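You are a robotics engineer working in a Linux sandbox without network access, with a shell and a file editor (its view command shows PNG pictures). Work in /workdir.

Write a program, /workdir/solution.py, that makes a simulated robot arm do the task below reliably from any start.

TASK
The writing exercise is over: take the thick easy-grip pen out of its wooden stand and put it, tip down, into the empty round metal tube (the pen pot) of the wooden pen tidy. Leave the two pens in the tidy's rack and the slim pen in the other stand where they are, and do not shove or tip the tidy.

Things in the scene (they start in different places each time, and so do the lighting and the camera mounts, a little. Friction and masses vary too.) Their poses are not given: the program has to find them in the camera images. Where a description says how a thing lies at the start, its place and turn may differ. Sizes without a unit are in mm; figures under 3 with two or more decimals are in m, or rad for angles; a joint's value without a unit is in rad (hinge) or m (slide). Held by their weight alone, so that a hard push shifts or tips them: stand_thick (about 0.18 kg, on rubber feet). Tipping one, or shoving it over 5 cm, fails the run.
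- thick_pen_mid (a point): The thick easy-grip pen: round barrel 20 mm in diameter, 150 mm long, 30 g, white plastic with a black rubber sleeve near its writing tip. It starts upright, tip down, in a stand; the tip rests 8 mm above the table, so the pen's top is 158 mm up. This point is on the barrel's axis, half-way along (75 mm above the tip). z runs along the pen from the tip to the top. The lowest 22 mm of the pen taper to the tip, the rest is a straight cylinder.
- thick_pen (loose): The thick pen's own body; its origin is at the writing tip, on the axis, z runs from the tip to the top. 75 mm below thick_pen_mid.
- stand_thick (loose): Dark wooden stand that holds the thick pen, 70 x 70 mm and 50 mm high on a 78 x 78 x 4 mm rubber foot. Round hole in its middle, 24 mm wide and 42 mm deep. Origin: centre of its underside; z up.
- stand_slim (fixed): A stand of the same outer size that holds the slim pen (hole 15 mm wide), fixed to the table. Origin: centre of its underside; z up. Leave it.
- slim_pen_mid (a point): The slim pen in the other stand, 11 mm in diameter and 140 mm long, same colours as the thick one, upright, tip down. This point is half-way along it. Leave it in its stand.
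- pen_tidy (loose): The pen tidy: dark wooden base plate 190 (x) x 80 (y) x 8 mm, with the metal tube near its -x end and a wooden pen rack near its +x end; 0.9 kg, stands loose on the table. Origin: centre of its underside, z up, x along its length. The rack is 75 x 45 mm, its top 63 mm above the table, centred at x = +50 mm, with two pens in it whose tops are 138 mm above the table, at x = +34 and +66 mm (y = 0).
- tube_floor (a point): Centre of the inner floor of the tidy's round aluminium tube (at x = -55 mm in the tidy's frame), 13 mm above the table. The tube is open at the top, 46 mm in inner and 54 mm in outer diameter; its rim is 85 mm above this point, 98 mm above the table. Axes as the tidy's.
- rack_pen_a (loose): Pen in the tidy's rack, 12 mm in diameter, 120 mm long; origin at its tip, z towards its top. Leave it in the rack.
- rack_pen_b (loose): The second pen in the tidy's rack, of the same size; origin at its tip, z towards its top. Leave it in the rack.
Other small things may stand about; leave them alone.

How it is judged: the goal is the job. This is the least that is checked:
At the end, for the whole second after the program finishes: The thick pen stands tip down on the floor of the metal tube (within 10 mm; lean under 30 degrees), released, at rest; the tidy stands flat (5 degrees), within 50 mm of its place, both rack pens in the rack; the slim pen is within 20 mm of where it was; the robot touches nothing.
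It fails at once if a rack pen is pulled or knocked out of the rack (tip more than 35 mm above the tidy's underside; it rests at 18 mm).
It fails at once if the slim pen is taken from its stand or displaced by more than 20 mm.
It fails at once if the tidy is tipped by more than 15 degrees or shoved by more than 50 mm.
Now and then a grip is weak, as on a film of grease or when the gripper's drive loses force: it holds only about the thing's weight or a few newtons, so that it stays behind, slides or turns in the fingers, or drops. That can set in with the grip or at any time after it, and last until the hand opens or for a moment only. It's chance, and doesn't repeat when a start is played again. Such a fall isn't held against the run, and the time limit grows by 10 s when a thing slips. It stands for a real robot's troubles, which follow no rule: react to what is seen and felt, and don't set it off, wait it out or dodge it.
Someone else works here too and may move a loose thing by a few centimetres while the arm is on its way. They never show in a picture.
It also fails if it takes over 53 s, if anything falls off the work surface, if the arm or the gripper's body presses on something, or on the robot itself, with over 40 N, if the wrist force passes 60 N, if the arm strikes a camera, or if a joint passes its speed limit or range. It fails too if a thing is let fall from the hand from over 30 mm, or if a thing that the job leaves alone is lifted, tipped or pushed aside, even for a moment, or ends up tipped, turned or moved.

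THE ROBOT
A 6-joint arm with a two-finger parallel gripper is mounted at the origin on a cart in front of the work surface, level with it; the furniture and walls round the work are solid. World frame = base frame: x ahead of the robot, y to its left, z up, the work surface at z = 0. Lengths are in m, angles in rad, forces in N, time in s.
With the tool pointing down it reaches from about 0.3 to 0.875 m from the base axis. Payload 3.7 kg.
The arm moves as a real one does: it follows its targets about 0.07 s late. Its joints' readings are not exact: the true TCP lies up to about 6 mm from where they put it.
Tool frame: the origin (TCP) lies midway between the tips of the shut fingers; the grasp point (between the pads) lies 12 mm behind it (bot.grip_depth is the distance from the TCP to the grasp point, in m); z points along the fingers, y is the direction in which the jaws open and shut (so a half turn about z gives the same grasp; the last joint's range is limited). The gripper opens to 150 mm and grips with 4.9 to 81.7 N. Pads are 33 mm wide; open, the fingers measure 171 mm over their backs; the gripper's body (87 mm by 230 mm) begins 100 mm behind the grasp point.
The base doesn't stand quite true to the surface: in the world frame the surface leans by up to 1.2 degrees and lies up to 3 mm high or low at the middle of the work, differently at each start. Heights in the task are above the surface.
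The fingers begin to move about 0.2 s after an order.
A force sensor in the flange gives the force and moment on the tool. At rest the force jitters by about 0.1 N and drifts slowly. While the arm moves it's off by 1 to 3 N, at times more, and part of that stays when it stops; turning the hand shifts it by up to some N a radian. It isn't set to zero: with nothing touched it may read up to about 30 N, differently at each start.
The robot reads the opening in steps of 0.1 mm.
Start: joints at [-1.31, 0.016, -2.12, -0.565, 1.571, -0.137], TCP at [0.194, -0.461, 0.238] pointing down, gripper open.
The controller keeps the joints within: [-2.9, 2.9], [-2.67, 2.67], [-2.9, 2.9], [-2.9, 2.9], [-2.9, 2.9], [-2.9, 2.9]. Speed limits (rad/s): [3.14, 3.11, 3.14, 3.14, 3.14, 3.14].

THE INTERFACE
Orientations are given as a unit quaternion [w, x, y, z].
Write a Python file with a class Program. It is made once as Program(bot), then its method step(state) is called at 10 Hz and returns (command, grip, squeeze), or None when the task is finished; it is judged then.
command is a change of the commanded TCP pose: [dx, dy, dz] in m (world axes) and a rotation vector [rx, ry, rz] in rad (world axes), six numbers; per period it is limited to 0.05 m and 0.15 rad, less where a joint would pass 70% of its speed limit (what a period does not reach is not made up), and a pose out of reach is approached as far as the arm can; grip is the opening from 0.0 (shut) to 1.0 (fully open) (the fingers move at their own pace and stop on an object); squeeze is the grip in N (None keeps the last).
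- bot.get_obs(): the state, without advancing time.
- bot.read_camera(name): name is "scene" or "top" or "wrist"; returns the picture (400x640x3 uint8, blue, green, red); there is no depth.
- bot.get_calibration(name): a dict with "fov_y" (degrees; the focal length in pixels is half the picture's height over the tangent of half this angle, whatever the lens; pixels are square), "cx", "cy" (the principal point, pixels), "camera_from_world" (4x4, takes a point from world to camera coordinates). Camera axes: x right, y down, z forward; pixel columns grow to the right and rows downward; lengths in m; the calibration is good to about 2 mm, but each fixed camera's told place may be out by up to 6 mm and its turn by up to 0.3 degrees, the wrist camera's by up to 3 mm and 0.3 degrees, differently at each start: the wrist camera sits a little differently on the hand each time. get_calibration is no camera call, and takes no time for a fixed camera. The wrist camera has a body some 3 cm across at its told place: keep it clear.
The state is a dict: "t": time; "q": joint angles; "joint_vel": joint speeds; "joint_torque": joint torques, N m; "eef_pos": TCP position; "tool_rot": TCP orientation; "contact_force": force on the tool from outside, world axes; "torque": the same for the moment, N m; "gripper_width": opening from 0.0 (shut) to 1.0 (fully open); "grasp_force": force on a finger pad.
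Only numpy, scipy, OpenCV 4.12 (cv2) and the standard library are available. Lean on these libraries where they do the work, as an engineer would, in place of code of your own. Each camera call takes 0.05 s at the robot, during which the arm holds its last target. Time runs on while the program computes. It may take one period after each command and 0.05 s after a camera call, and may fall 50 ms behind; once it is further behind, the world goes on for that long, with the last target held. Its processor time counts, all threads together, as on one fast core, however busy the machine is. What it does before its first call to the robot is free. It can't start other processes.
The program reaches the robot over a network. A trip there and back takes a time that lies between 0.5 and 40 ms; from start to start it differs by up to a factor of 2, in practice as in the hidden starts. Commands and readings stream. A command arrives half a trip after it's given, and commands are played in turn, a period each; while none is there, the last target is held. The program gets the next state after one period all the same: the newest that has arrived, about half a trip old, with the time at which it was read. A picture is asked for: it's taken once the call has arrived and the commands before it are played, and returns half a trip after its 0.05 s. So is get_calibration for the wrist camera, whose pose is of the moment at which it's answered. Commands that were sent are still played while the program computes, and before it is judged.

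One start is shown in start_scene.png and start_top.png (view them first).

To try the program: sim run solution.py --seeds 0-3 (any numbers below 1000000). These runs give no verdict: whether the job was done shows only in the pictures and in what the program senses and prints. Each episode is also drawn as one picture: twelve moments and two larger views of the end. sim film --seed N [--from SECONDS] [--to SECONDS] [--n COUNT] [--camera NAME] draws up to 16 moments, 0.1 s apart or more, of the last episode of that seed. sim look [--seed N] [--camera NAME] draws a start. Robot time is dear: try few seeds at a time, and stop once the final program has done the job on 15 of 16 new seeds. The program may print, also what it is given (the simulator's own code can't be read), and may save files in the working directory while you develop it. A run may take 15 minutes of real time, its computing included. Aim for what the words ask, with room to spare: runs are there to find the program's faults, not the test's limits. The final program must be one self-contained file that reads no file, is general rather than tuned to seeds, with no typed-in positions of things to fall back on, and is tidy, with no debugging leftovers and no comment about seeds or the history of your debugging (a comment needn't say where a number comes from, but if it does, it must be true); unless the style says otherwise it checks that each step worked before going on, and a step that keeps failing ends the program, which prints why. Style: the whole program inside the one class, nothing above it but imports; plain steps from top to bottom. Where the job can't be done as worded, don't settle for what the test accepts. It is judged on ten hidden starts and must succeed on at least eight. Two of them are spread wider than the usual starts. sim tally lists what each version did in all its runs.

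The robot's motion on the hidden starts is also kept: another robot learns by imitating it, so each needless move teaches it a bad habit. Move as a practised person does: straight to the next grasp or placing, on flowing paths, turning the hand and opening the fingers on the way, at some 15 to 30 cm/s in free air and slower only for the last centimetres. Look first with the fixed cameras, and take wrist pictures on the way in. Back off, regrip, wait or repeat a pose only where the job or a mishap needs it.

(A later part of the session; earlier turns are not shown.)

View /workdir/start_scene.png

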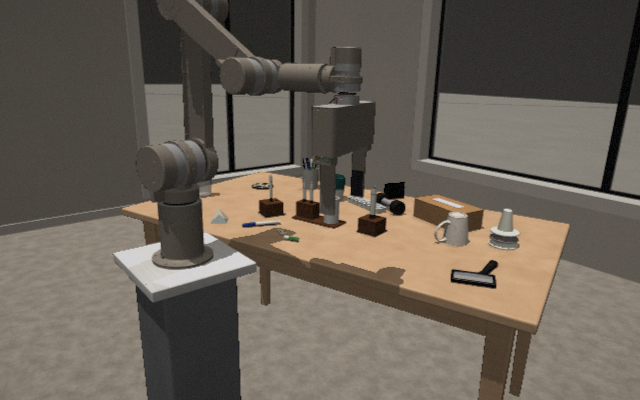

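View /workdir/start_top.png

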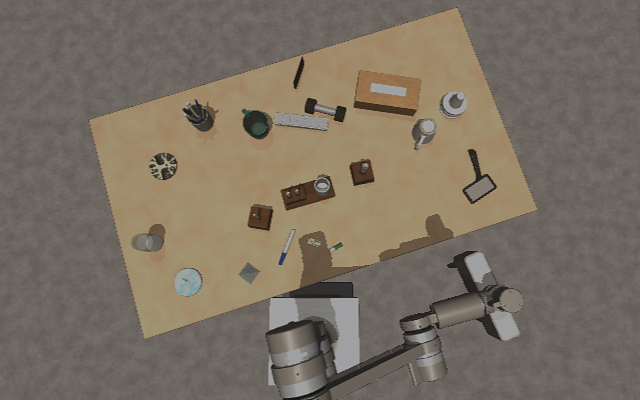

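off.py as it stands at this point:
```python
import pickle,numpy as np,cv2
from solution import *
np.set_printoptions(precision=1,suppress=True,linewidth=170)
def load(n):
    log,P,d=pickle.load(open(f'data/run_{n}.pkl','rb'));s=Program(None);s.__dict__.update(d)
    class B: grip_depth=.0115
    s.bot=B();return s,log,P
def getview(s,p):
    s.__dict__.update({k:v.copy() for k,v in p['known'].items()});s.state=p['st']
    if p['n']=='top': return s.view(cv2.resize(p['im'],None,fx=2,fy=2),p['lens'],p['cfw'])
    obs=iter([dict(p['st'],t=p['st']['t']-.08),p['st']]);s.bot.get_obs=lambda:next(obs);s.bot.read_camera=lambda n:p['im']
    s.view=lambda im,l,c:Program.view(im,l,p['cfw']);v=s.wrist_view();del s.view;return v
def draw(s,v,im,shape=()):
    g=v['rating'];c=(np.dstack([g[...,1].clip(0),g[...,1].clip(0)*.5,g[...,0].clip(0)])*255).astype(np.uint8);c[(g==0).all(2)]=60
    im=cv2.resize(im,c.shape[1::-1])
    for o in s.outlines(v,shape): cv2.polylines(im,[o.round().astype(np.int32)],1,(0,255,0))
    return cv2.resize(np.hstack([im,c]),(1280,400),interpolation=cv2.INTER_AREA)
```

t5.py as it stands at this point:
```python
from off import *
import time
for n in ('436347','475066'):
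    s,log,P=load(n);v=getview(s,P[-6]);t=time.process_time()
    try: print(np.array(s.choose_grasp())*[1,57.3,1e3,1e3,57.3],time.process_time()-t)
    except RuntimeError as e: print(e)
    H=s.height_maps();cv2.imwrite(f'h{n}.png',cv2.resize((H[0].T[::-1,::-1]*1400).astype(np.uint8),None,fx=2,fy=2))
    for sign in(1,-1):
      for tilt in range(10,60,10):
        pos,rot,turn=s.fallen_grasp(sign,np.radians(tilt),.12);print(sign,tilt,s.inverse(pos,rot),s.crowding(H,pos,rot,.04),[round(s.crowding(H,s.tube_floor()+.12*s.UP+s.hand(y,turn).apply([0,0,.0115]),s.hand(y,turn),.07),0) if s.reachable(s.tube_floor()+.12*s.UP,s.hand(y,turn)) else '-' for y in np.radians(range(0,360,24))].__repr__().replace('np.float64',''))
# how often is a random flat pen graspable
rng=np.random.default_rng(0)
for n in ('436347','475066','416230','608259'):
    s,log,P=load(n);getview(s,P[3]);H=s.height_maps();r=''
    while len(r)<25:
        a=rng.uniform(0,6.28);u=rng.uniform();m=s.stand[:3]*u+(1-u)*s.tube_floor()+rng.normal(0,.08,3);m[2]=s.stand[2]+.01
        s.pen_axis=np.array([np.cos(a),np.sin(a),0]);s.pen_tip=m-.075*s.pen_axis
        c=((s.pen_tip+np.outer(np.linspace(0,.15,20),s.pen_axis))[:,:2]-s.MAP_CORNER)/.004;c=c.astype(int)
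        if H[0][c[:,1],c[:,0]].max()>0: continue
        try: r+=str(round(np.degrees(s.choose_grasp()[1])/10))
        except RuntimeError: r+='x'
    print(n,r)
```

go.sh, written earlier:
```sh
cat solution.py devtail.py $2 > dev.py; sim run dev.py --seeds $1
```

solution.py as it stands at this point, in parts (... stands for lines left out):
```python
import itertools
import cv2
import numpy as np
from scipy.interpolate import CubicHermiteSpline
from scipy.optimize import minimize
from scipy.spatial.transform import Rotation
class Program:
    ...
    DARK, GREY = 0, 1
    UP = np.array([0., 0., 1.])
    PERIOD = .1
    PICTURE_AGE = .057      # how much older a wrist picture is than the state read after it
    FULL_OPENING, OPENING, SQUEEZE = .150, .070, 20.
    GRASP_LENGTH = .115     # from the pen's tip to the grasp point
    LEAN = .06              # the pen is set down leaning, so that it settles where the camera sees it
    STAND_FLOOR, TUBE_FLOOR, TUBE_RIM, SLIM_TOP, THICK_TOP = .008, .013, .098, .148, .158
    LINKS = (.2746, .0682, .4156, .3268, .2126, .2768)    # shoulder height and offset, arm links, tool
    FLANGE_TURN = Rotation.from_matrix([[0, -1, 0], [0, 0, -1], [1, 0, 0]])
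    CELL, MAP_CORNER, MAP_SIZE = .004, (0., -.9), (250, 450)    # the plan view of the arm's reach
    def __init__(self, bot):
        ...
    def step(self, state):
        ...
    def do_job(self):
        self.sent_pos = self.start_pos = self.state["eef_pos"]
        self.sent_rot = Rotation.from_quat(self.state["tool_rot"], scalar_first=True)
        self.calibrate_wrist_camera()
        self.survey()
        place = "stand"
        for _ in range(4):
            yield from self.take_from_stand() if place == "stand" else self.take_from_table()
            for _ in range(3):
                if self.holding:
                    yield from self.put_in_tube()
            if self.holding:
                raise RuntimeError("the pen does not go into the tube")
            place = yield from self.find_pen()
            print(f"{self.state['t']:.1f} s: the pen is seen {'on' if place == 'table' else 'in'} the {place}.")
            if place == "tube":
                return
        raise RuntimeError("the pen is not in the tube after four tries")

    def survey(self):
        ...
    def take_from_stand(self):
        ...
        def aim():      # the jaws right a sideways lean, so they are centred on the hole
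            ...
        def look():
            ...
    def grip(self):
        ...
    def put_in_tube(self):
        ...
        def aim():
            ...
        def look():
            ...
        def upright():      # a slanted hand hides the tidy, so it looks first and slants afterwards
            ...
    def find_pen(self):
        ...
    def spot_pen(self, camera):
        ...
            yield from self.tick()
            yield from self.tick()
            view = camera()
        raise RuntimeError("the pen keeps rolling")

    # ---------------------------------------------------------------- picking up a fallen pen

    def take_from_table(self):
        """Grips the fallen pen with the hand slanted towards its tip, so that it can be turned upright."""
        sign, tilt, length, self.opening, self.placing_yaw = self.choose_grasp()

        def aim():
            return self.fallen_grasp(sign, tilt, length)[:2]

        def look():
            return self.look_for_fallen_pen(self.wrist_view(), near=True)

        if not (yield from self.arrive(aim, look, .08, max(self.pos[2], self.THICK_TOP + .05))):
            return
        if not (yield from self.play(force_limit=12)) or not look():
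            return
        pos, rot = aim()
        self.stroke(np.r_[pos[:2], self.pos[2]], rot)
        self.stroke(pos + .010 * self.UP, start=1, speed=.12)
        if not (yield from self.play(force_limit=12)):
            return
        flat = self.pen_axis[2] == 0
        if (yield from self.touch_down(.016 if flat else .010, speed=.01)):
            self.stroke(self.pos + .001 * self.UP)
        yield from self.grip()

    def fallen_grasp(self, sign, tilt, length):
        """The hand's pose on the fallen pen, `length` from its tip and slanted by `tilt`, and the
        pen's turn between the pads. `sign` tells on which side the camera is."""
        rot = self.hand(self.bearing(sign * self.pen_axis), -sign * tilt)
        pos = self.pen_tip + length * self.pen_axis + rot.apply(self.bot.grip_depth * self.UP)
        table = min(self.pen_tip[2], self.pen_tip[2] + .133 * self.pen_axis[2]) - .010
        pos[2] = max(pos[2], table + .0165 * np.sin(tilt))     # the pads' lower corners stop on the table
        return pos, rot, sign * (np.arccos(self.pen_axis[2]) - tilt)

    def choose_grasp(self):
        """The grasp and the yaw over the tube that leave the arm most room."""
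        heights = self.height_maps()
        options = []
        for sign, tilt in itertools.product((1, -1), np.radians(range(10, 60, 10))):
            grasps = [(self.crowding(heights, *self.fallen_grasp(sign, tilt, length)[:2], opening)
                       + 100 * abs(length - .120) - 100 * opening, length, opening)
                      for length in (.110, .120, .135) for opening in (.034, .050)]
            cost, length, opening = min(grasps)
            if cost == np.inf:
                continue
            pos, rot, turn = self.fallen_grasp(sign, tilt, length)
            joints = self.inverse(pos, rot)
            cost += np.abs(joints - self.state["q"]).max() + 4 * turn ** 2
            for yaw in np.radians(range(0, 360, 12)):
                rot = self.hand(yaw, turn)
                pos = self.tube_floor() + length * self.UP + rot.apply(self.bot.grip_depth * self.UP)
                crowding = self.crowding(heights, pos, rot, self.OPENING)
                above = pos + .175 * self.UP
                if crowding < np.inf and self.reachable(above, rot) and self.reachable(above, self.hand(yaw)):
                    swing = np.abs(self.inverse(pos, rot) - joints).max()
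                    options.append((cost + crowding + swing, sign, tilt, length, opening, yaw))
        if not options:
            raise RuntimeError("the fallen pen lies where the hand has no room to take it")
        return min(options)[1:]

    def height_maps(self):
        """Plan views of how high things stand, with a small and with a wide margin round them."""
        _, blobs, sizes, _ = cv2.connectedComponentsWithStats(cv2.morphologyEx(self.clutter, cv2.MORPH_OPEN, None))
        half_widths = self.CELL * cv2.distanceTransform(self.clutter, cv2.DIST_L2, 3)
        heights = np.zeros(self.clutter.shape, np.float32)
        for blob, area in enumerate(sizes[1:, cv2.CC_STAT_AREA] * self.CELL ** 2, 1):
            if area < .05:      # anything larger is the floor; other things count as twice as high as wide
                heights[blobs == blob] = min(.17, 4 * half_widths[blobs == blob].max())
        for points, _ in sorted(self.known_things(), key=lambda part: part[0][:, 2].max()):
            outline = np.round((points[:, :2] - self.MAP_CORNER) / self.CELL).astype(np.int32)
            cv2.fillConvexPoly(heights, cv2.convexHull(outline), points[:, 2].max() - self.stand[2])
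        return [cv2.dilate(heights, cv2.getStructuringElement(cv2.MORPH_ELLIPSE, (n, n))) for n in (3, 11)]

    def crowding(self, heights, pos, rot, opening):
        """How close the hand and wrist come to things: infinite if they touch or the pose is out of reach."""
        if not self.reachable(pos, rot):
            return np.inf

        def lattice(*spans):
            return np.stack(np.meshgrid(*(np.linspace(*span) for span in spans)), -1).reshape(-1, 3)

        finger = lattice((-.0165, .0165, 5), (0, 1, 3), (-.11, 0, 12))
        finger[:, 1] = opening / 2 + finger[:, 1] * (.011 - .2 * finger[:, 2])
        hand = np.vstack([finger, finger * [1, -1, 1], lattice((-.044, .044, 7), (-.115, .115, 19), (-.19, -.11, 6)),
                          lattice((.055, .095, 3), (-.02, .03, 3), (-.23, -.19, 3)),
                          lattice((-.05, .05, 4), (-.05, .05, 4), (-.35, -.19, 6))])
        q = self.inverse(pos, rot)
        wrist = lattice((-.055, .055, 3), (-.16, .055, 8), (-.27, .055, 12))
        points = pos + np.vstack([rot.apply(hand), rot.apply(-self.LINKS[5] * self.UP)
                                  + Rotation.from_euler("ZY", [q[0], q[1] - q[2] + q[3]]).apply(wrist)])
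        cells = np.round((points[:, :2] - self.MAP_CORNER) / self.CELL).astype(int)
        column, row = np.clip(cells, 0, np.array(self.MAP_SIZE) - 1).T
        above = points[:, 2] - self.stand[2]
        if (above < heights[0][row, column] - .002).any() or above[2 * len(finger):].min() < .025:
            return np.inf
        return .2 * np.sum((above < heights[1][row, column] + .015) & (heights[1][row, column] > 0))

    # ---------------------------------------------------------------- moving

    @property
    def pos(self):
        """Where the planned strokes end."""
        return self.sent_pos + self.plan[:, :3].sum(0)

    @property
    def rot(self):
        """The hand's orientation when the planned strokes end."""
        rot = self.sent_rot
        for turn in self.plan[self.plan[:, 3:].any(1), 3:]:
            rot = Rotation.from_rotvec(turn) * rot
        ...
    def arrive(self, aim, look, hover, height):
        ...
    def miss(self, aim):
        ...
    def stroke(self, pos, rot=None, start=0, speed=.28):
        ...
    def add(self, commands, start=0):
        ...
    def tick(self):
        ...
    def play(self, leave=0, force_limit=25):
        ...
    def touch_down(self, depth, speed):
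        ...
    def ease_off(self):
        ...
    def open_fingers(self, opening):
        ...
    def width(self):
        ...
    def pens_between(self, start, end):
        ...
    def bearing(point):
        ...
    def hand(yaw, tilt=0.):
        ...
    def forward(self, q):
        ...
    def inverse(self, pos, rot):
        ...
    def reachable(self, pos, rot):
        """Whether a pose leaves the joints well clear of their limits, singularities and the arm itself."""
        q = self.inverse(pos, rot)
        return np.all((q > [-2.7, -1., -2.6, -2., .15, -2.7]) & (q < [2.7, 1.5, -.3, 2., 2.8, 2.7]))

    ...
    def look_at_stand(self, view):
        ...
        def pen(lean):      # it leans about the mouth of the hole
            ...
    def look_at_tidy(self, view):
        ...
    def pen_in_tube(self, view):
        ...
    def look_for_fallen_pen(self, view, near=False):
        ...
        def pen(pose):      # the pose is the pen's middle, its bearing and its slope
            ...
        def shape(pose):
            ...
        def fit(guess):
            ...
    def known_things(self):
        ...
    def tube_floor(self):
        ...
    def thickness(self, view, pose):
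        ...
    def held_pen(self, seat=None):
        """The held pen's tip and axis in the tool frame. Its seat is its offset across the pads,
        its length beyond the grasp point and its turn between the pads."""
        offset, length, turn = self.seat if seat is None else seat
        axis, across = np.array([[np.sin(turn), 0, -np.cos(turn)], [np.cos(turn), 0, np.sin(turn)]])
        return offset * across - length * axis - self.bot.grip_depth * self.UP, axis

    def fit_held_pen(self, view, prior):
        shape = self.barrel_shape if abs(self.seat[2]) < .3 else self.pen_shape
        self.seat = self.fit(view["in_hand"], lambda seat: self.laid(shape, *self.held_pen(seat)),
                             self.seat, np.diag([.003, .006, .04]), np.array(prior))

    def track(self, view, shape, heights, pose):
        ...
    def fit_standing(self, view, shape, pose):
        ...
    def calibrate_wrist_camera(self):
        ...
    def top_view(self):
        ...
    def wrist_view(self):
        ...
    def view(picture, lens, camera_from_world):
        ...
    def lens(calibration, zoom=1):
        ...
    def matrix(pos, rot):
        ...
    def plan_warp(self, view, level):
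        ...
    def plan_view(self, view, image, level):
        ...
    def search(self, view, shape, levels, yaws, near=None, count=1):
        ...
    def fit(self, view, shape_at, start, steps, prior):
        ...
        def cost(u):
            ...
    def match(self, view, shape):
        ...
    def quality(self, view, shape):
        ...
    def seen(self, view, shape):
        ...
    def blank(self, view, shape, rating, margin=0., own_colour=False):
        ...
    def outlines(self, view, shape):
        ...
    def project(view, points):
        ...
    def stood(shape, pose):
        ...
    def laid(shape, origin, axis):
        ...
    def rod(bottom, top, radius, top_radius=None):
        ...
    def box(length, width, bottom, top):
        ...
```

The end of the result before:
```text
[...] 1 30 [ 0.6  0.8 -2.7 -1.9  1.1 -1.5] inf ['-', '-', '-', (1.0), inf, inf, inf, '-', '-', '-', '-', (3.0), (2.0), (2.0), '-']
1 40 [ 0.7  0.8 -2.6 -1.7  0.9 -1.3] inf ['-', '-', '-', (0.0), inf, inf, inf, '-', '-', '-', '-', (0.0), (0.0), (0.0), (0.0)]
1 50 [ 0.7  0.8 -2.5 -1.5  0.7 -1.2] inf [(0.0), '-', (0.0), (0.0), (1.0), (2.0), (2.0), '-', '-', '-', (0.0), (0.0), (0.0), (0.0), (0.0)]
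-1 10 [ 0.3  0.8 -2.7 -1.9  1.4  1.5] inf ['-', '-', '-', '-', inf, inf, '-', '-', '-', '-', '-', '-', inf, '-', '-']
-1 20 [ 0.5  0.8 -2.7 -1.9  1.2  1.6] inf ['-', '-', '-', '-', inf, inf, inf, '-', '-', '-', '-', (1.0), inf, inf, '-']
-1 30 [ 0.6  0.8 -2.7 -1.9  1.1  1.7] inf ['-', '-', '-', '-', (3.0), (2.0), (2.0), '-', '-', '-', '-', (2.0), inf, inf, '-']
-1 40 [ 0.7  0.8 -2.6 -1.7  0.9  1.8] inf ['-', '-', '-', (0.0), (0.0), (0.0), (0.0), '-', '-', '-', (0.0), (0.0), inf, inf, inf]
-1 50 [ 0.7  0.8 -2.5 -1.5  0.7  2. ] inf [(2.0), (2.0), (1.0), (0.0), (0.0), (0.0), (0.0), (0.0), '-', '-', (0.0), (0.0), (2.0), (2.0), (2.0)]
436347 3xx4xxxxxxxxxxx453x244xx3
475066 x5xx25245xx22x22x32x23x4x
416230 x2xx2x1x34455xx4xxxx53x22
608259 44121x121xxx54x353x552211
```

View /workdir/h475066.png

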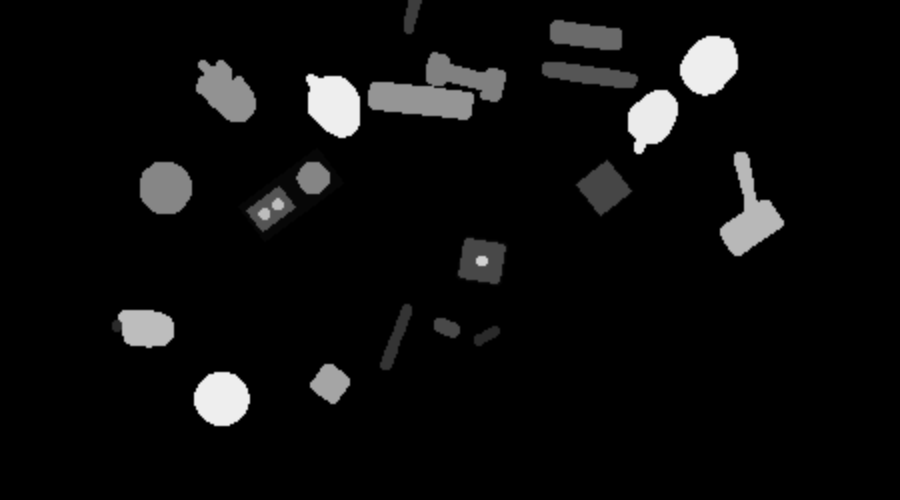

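```bash
cd /workdir; python3 - <<'E'
s=open('solution.py').read()
def rep(a,b):
    global s
    assert s.count(a)==1,a
    s=s.replace(a,b)
def between(a,b,new):
    global s
    i=s.index(a);j=s.index(b,i);s=s[:i]+new+s[j:]
between('''    def take_from_table''','''    def height_maps''','''    def take_from_table(self):
        """Grips the fallen pen with the hand slanted towards its tip, so that it can be turned upright.
        If there is no room for that, moves the pen to a place where there is."""
        heights = self.height_maps()
        grasps = self.possible_grasps(heights)
        if not grasps:
            raise RuntimeError("the fallen pen lies where the hand has no room to take it")
        direct = self.best_for_tube(heights, grasps)
        (_, sign, tilt, length, self.opening), self.placing_yaw = direct or (min(grasps), None)

        def aim():
            return self.fallen_grasp(self.pen_tip, self.pen_axis, sign, tilt, length)

        def look():
            return self.look_for_fallen_pen(self.wrist_view(), near=True)

        if not (yield from self.arrive(aim, look, .08, max(self.pos[2], self.THICK_TOP + .05))):
            return
        if not (yield from self.play(force_limit=12)) or not look():
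            return
        if (yield from self.lower_to_table(*aim(), feel=self.pen_axis[2] == 0)):
            yield from self.grip()
        if self.holding and not direct:
            yield from self.lay_down(heights, sign, length)

    def lay_down(self, heights, sign, length):
        """Lays the held pen flat in a clear place, pointing so that a slanted hand can take it."""
        tilt = np.pi / 2 - abs(self.seat[2])
        room = self.CELL * cv2.distanceTransform(np.uint8((heights[0] == 0) & (self.clutter == 0)), cv2.DIST_L2, 3)
        places = self.MAP_CORNER + self.CELL * np.stack(np.indices(room.shape)[::-1], -1)
        merit = (room.clip(max=.16) - .1 * np.linalg.norm(places - self.pos[:2], axis=2)
                 - (np.abs(np.linalg.norm(places, axis=2) - .55) > .07))
        middle = np.r_[places.reshape(-1, 2)[merit.argmax()], self.stand[2] + .010]
        options = []
        for bearing in np.radians(range(0, 360, 30)):
            axis = np.array([np.cos(bearing), np.sin(bearing), 0])
            laying, taking = (self.fallen_grasp(middle - .075 * axis, axis, sign, *grasp)
                              for grasp in ((tilt, length), (np.radians(40), .120)))
            crowding = self.crowding(heights, *laying, .05) + self.crowding(heights, *taking, .05)
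            if crowding < np.inf:
                options.append((crowding + np.abs(self.inverse(*laying) - self.state["q"]).max(), laying))
        if not options:
            raise RuntimeError("there is no clear place to lay the pen")
        pos, rot = min(options, key=lambda option: option[0])[1]
        risen = self.stroke(np.r_[self.pos[:2], self.THICK_TOP + .05])
        over = self.stroke(np.r_[pos[:2], self.pos[2]], rot, start=risen - 3)
        self.stroke(pos + .05 * self.UP, start=over - 3, speed=.2)
        if not (yield from self.play(leave=3)) or not (yield from self.lower_to_table(pos + .008 * self.UP, rot, .024)):
            raise RuntimeError("the pen cannot be laid down")
        self.holding = False
        yield from self.open_fingers(.05)

    def lower_to_table(self, pos, rot, feel):
        """Lowers the hand to a pose, slowly at the end, and up to `feel` further if the table is not yet felt."""
        self.stroke(np.r_[pos[:2], self.pos[2]], rot)
        self.stroke(pos + .010 * self.UP, start=1, speed=.12)
        if not (yield from self.play(force_limit=12)):
            return False
        if (yield from self.touch_down(.010 + feel, speed=.01)):
            self.stroke(self.pos + .001 * self.UP)
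        return True

    def fallen_grasp(self, tip, axis, sign, tilt, length):
        """The hand's pose on a lying pen, `length` from its tip and slanted by `tilt`. The camera is
        towards the pen's top if `sign` is 1, and towards its tip if it is -1."""
        rot = self.hand(self.bearing(sign * axis), -sign * tilt)
        pos = tip + length * axis + rot.apply(self.bot.grip_depth * self.UP)
        table = min(tip[2], tip[2] + .133 * axis[2]) - .010
        pos[2] = max(pos[2], table + .0165 * abs(np.sin(tilt)))     # the pads' lower corners stop on the table
        return pos, rot

    def possible_grasps(self, heights):
        """The grasps on the fallen pen that touch nothing else, as (cost, sign, tilt, length, opening)."""
        grasps = []
        for sign, tilt, length in itertools.product((1, -1), np.radians([-30, 0, 20, 30, 40, 50]), (.04, .075, .12)):
            pos, rot = self.fallen_grasp(self.pen_tip, self.pen_axis, sign, tilt, length)
            for opening in (.050, .032):
                cost = self.crowding(heights, pos, rot, opening)
                if cost < np.inf:
                    cost += np.abs(self.inverse(pos, rot) - self.state["q"]).max() - 100 * opening
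                    grasps.append((cost, sign, tilt, length, opening))
                    break
        return grasps

    def best_for_tube(self, heights, grasps):
        """The grasp, and the hand's yaw over the tube, that leave the arm most room; None if none will do."""
        options = []
        for grasp in grasps:
            cost, sign, tilt, length, _ = grasp
            turn = sign * (np.arccos(self.pen_axis[2]) - tilt)
            if length < self.GRASP_LENGTH or abs(turn) > 1.25:
                continue
            joints = self.inverse(*self.fallen_grasp(self.pen_tip, self.pen_axis, sign, tilt, length))
            for yaw in np.radians(range(0, 360, 15)):
                rot = self.hand(yaw, turn)
                pos = self.tube_floor() + length * self.UP + rot.apply(self.bot.grip_depth * self.UP)
                crowding = self.crowding(heights, pos, rot, self.OPENING)
                above = pos + .175 * self.UP
                if crowding < np.inf and self.reachable(above, rot) and self.reachable(above, self.hand(yaw)):
                    swing = np.abs(self.inverse(pos, rot) - joints).max()
                    options.append((cost + crowding + swing + 4 * turn ** 2, grasp, yaw))
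        return min(options)[1:] if options else None

''')
rep("feel=self.pen_axis[2] == 0)","feel=.006 if self.pen_axis[2] == 0 else 0.)")
rep("lower_to_table(pos + .008 * self.UP, rot, .024)","lower_to_table(pos + .006 * self.UP, rot, .02)")
rep("[-2.7, -1., -2.6, -2., .15, -2.7]","[-2.7, -1., -2.72, -2.1, .15, -2.7]")
rep("for _ in range(4):\n            yield from self.take","for _ in range(5):\n            yield from self.take")
rep("after four tries","after five tries")
open('solution.py','w').write(s)
d=open('devtail.py').read()
i=d.index('    def choose_grasp');j=d.index('    def fit_held')
d=d[:i]+'''    def best_for_tube(s,h,g):
        r=super().best_for_tube(h,g); print('grasp',len(g),np.array(r[0] if r else min(g))*[1,1,57.3,1e3,1e3],r and round(r[1]*57.3)); return r
'''+d[j:];open('devtail.py','w').write(d)
E
cat > t5.py <<'E'
from off import *
import time
rng=np.random.default_rng(0)
for n in ('436347','475066','416230','608259'):
    s,log,P=load(n);getview(s,P[3]);H=s.height_maps();r='';t=time.process_time()
    while len(r)<25:
        a=rng.uniform(0,6.28);u=rng.uniform();m=s.stand[:3]*u+(1-u)*s.tube_floor()+rng.normal(0,.08,3);m[2]=s.stand[2]+.01
        s.pen_axis=np.array([np.cos(a),np.sin(a),0]);s.pen_tip=m-.075*s.pen_axis
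        c=((s.pen_tip+np.outer(np.linspace(0,.15,20),s.pen_axis))[:,:2]-s.MAP_CORNER)/.004;c=c.astype(int)
        if H[0][c[:,1],c[:,0]].max()>0: continue
        g=s.possible_grasps(H);b=g and s.best_for_tube(H,g)
        r+='x' if not g else 'r' if not b else str(round(np.degrees(b[0][2])/10))
        if not g: print(m*1e3,np.degrees(a))
    print(n,r,(time.process_time()-t)/25)
E
python3 t5.py; sh go.sh 12-14 drop.py
```

```text
[783.  364.7   5.5] 320.3362875057262
[733.  282.2   5.5] 241.7955138690157
[617.8 -26.8   5.5] 347.60603825275666
436347 3rr4rrxrxrrrrxr454r244rr2 0.15172073860000002
[733.3  69.2   8.6] 100.77854832901932
[712.6 176.1   8.6] 351.013832921213
[ 708.2 -338.7    8.6] 206.73553440740088
475066 r5rr3524rxr22r23x42r33x4r 0.15323118131999997
[623.3 282.6   8.1] 295.93771282501285
[496.8 219.4   8.1] 138.58454462830773
416230 r2rr2r2r24555rr4xrrr53x22 0.1733466138
[545.1 -76.9   0.4] 236.7535770743403
[478.8 -79.4   0.4] 321.7706974714458
608259 44rxrrrrrrrx55r353r5522rr 0.17896920136000005
seed 12: ran (29.19 s, 0.79 s of it while the program computed)
  peaks (forces smoothed over 0.04 s; joint_speed as a share of its limit): {'wrist_N': 23.08, 'joint_speed': 0.38}
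  printed:
    thickness -149; thickness 160; survey [510.1 -63.4  -1. ] [ 417.  -231.    -1.8] [479.8 342.2  14. ] mount [  73.5    6.3 -206.7]
    2.0 stand [-2.5 -8.3 -0.5] z -1.5 q 0.97 seen 0.95
    2.5 stand [0.3 0.4 0.4] z -1.2 q 0.96 seen 1.01
    3.1 stand [1.2 1.4 2.3] z 1.2 q 0.96 seen 0.97
        seat [  0.  112.6  -0.7] -> [  0.8 112.   -0.7] w 19.5 f 20.0
    drop tick 15
        seat [  0.8 112.   -0.7] -> [  1.5 195.    4.5] w 22.8 f 0.0
    5.9 tidy  [ 0.9 -7.8 -6.3] z -5.4 q 0.95 seen 1.00
    6.1 s: the pen has slipped out.
    6.8 tidy  [ 0.6 -1.  -2.4] z -7.7 q 0.94 seen 1.00
    6.8 stand [ 1.4 -5.3  1.4] z 2.6 q 0.71 seen 0.69
    6.8 fallen True [417.2 301.3  13. ] [116.7   0. ] q 0.87 seen 1.00
    7.3 fallen True [416.8 301.   13.4] [117.3   0. ] q 0.92 seen 1.00
    7.3 s: the pen is seen on the table.
    grasp 4 [  7.   1.  40. 120.  32.] 150
    10.2 fallen True [414.3 303.7   5.9] [118.   0.] q 0.91 seen 0.99
    10.7 fallen True [414.4 303.5   6.3] [118.   0.] q 0.90 seen 0.99
    touch True [-2.2 -1.4 -1.5 -1.8 -1.7 -1.6 -1.4 -1.2 -1.7 -1.4 -1.2 -1.5  6.6 15.9  4.1] tip-floor [418.1 296.8   6.4]
        seat [  9.8 119.8  50. ] -> [  8.7 116.6  52.1] w 19.5 f 20.0
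        seat [  8.7 116.6  52.1] -> [  7.9 103.2  57.7] w 19.5 f 20.0
    16.4 tidy  [-0.5 -1.5  2.7] z -5.1 q 0.94 seen 0.36
    touch True [-2.3 21.2 19.7  1.7] tip-floor [ 0.8  0.5 14.7]
    23.4 tidy  [ 0.4  1.6 -1.8] z -6.9 q 0.87 seen 0.94
    23.4 stand not seen 0.00
    23.4 fallen False [414.4 303.5   6.3] [118.   0.] q -0.99 seen 0.76
    27.1 tidy  [ 0.1 10.7 -3.7] z -10.6 q 0.83 seen 0.93
    27.1 s: the pen is seen in the tube.
    log 416230 cpu [0.94, 0.14, 0.15, 0.21, 0.21, 0.9, 0.38, 0.16, 0.2, 0.18, 0.45, 0.26]
seed 13: ran (9.74 s, 0.57 s of it while the program computed)
  peaks (forces smoothed over 0.04 s; joint_speed as a share of its limit): {'wrist_N': 3.2, 'joint_speed': 0.26}
  printed:
    thickness -176; thickness 199; survey [600.1 -78.6  -2.8] [ 436.2 -347.6   -2.8] [636.  310.8  14.2] mount [  73.5    4.3 -206.7]
    2.1 stand [-7.4 -8.2 -0.8] z -3.5 q 0.95 seen 0.96
    2.7 stand [ 0.1  1.4 -1.2] z -4.7 q 0.96 seen 1.01
    3.3 stand [ 0.7  1.7 -0.4] z -5.1 q 0.97 seen 0.97
        seat [  0.  115.4   0.5] -> [  1.2 112.1   0.7] w 19.5 f 20.0
    drop tick 16
    5.9 tidy  [-2.6 -6.5 -5. ] z -3.8 q 0.93 seen 0.80
        seat [  1.2 112.1   0.7] -> [  1.7 179.5  15.9] w 22.8 f 0.0
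    6.2 tidy  [ 0.5 -2.9 -1.1] z -5.0 q 0.97 seen 0.58
    6.5 s: the pen has slipped out.
    7.2 tidy  [-0.1  2.3  1.6] z -3.3 q 0.97 seen 0.76
    7.2 stand not seen 0.00
    7.2 fallen True [642.   52.1   2.9] [-81.3   0. ] q 0.96 seen 0.84
    7.6 fallen True [641.6  53.2   2.2] [-81.4   0. ] q 0.98 seen 0.52
    7.6 s: the pen is seen on the table.
    Stopped at 7.6 s: the fallen pen lies where the hand has no room to take it.
    log 436347 cpu [0.95, 0.15, 0.17, 0.18, 0.17, 0.19, 0.63, 0.33]
seed 14: ran (14.02 s, 0.81 s of it while the program computed)
  peaks (forces smoothed over 0.04 s; joint_speed as a share of its limit): {'wrist_N': 3.35, 'joint_speed': 0.22}
  printed:
    thickness -116; thickness 208; survey [ 620.4 -308.8   -0.9] [475.6 -66.2  -3.3] [639.4 269.6  15.9] mount [  73.5    5.6 -206.7]
    1.7 stand [-4.7 -9.1  0. ] z -0.9 q 0.98 seen 0.96
    2.3 stand [2.4 0.6 0.4] z -0.4 q 0.96 seen 1.00
    2.9 stand [0.1 0.5 1.4] z 0.9 q 0.96 seen 0.97
        seat [  0.  113.6  -0.6] -> [ -0.4 113.9  -0.9] w 19.5 f 20.0
    drop tick 24
    6.0 tidy  [  5.6 -11.3  -5.9] z -3.0 q 0.91 seen 0.90
        seat [ -0.5 113.9  -1. ] -> [ -0.2 148.1  -0.4] w 26.1 f 0.0
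    6.5 tidy  [ 0.3  0.2 -2.6] z -5.6 q 0.92 seen 0.95
    6.8 s: the pen has slipped out.
    7.5 tidy  [0.4 0.1 0.7] z -4.9 q 0.88 seen 0.86
    7.5 stand not seen 0.00
    7.5 fallen False [ 617.8 -315.8  128.9] [111.4  89.2] q 0.00 seen 0.00
    11.3 tidy  [-3.9 12.7 -2.9] z -7.8 q 0.86 seen 0.91
    11.3 stand [ 4.1  7.1 -3.1] z -2.2 q 0.62 seen 0.97
    11.3 fallen True [369.7 158.    7.2] [114.4   0. ] q 0.86 seen 1.00
    11.8 fallen True [369.8 158.2   5.7] [114.4   0. ] q 0.86 seen 1.00
    11.8 s: the pen is seen on the table.
    Stopped at 11.8 s: the fallen pen lies where the hand has no room to take it.
    log 475066 cpu [0.72, 0.1, 0.15, 0.17, 0.26, 0.21, 0.65, 1.0, 0.46]
seed 12 drawn, picture: /workdir/pics/film_29_12.png
seed 13 drawn, picture: /workdir/pics/film_29_13.png
seed 14 drawn, picture: /workdir/pics/film_29_14.png
3 run
```

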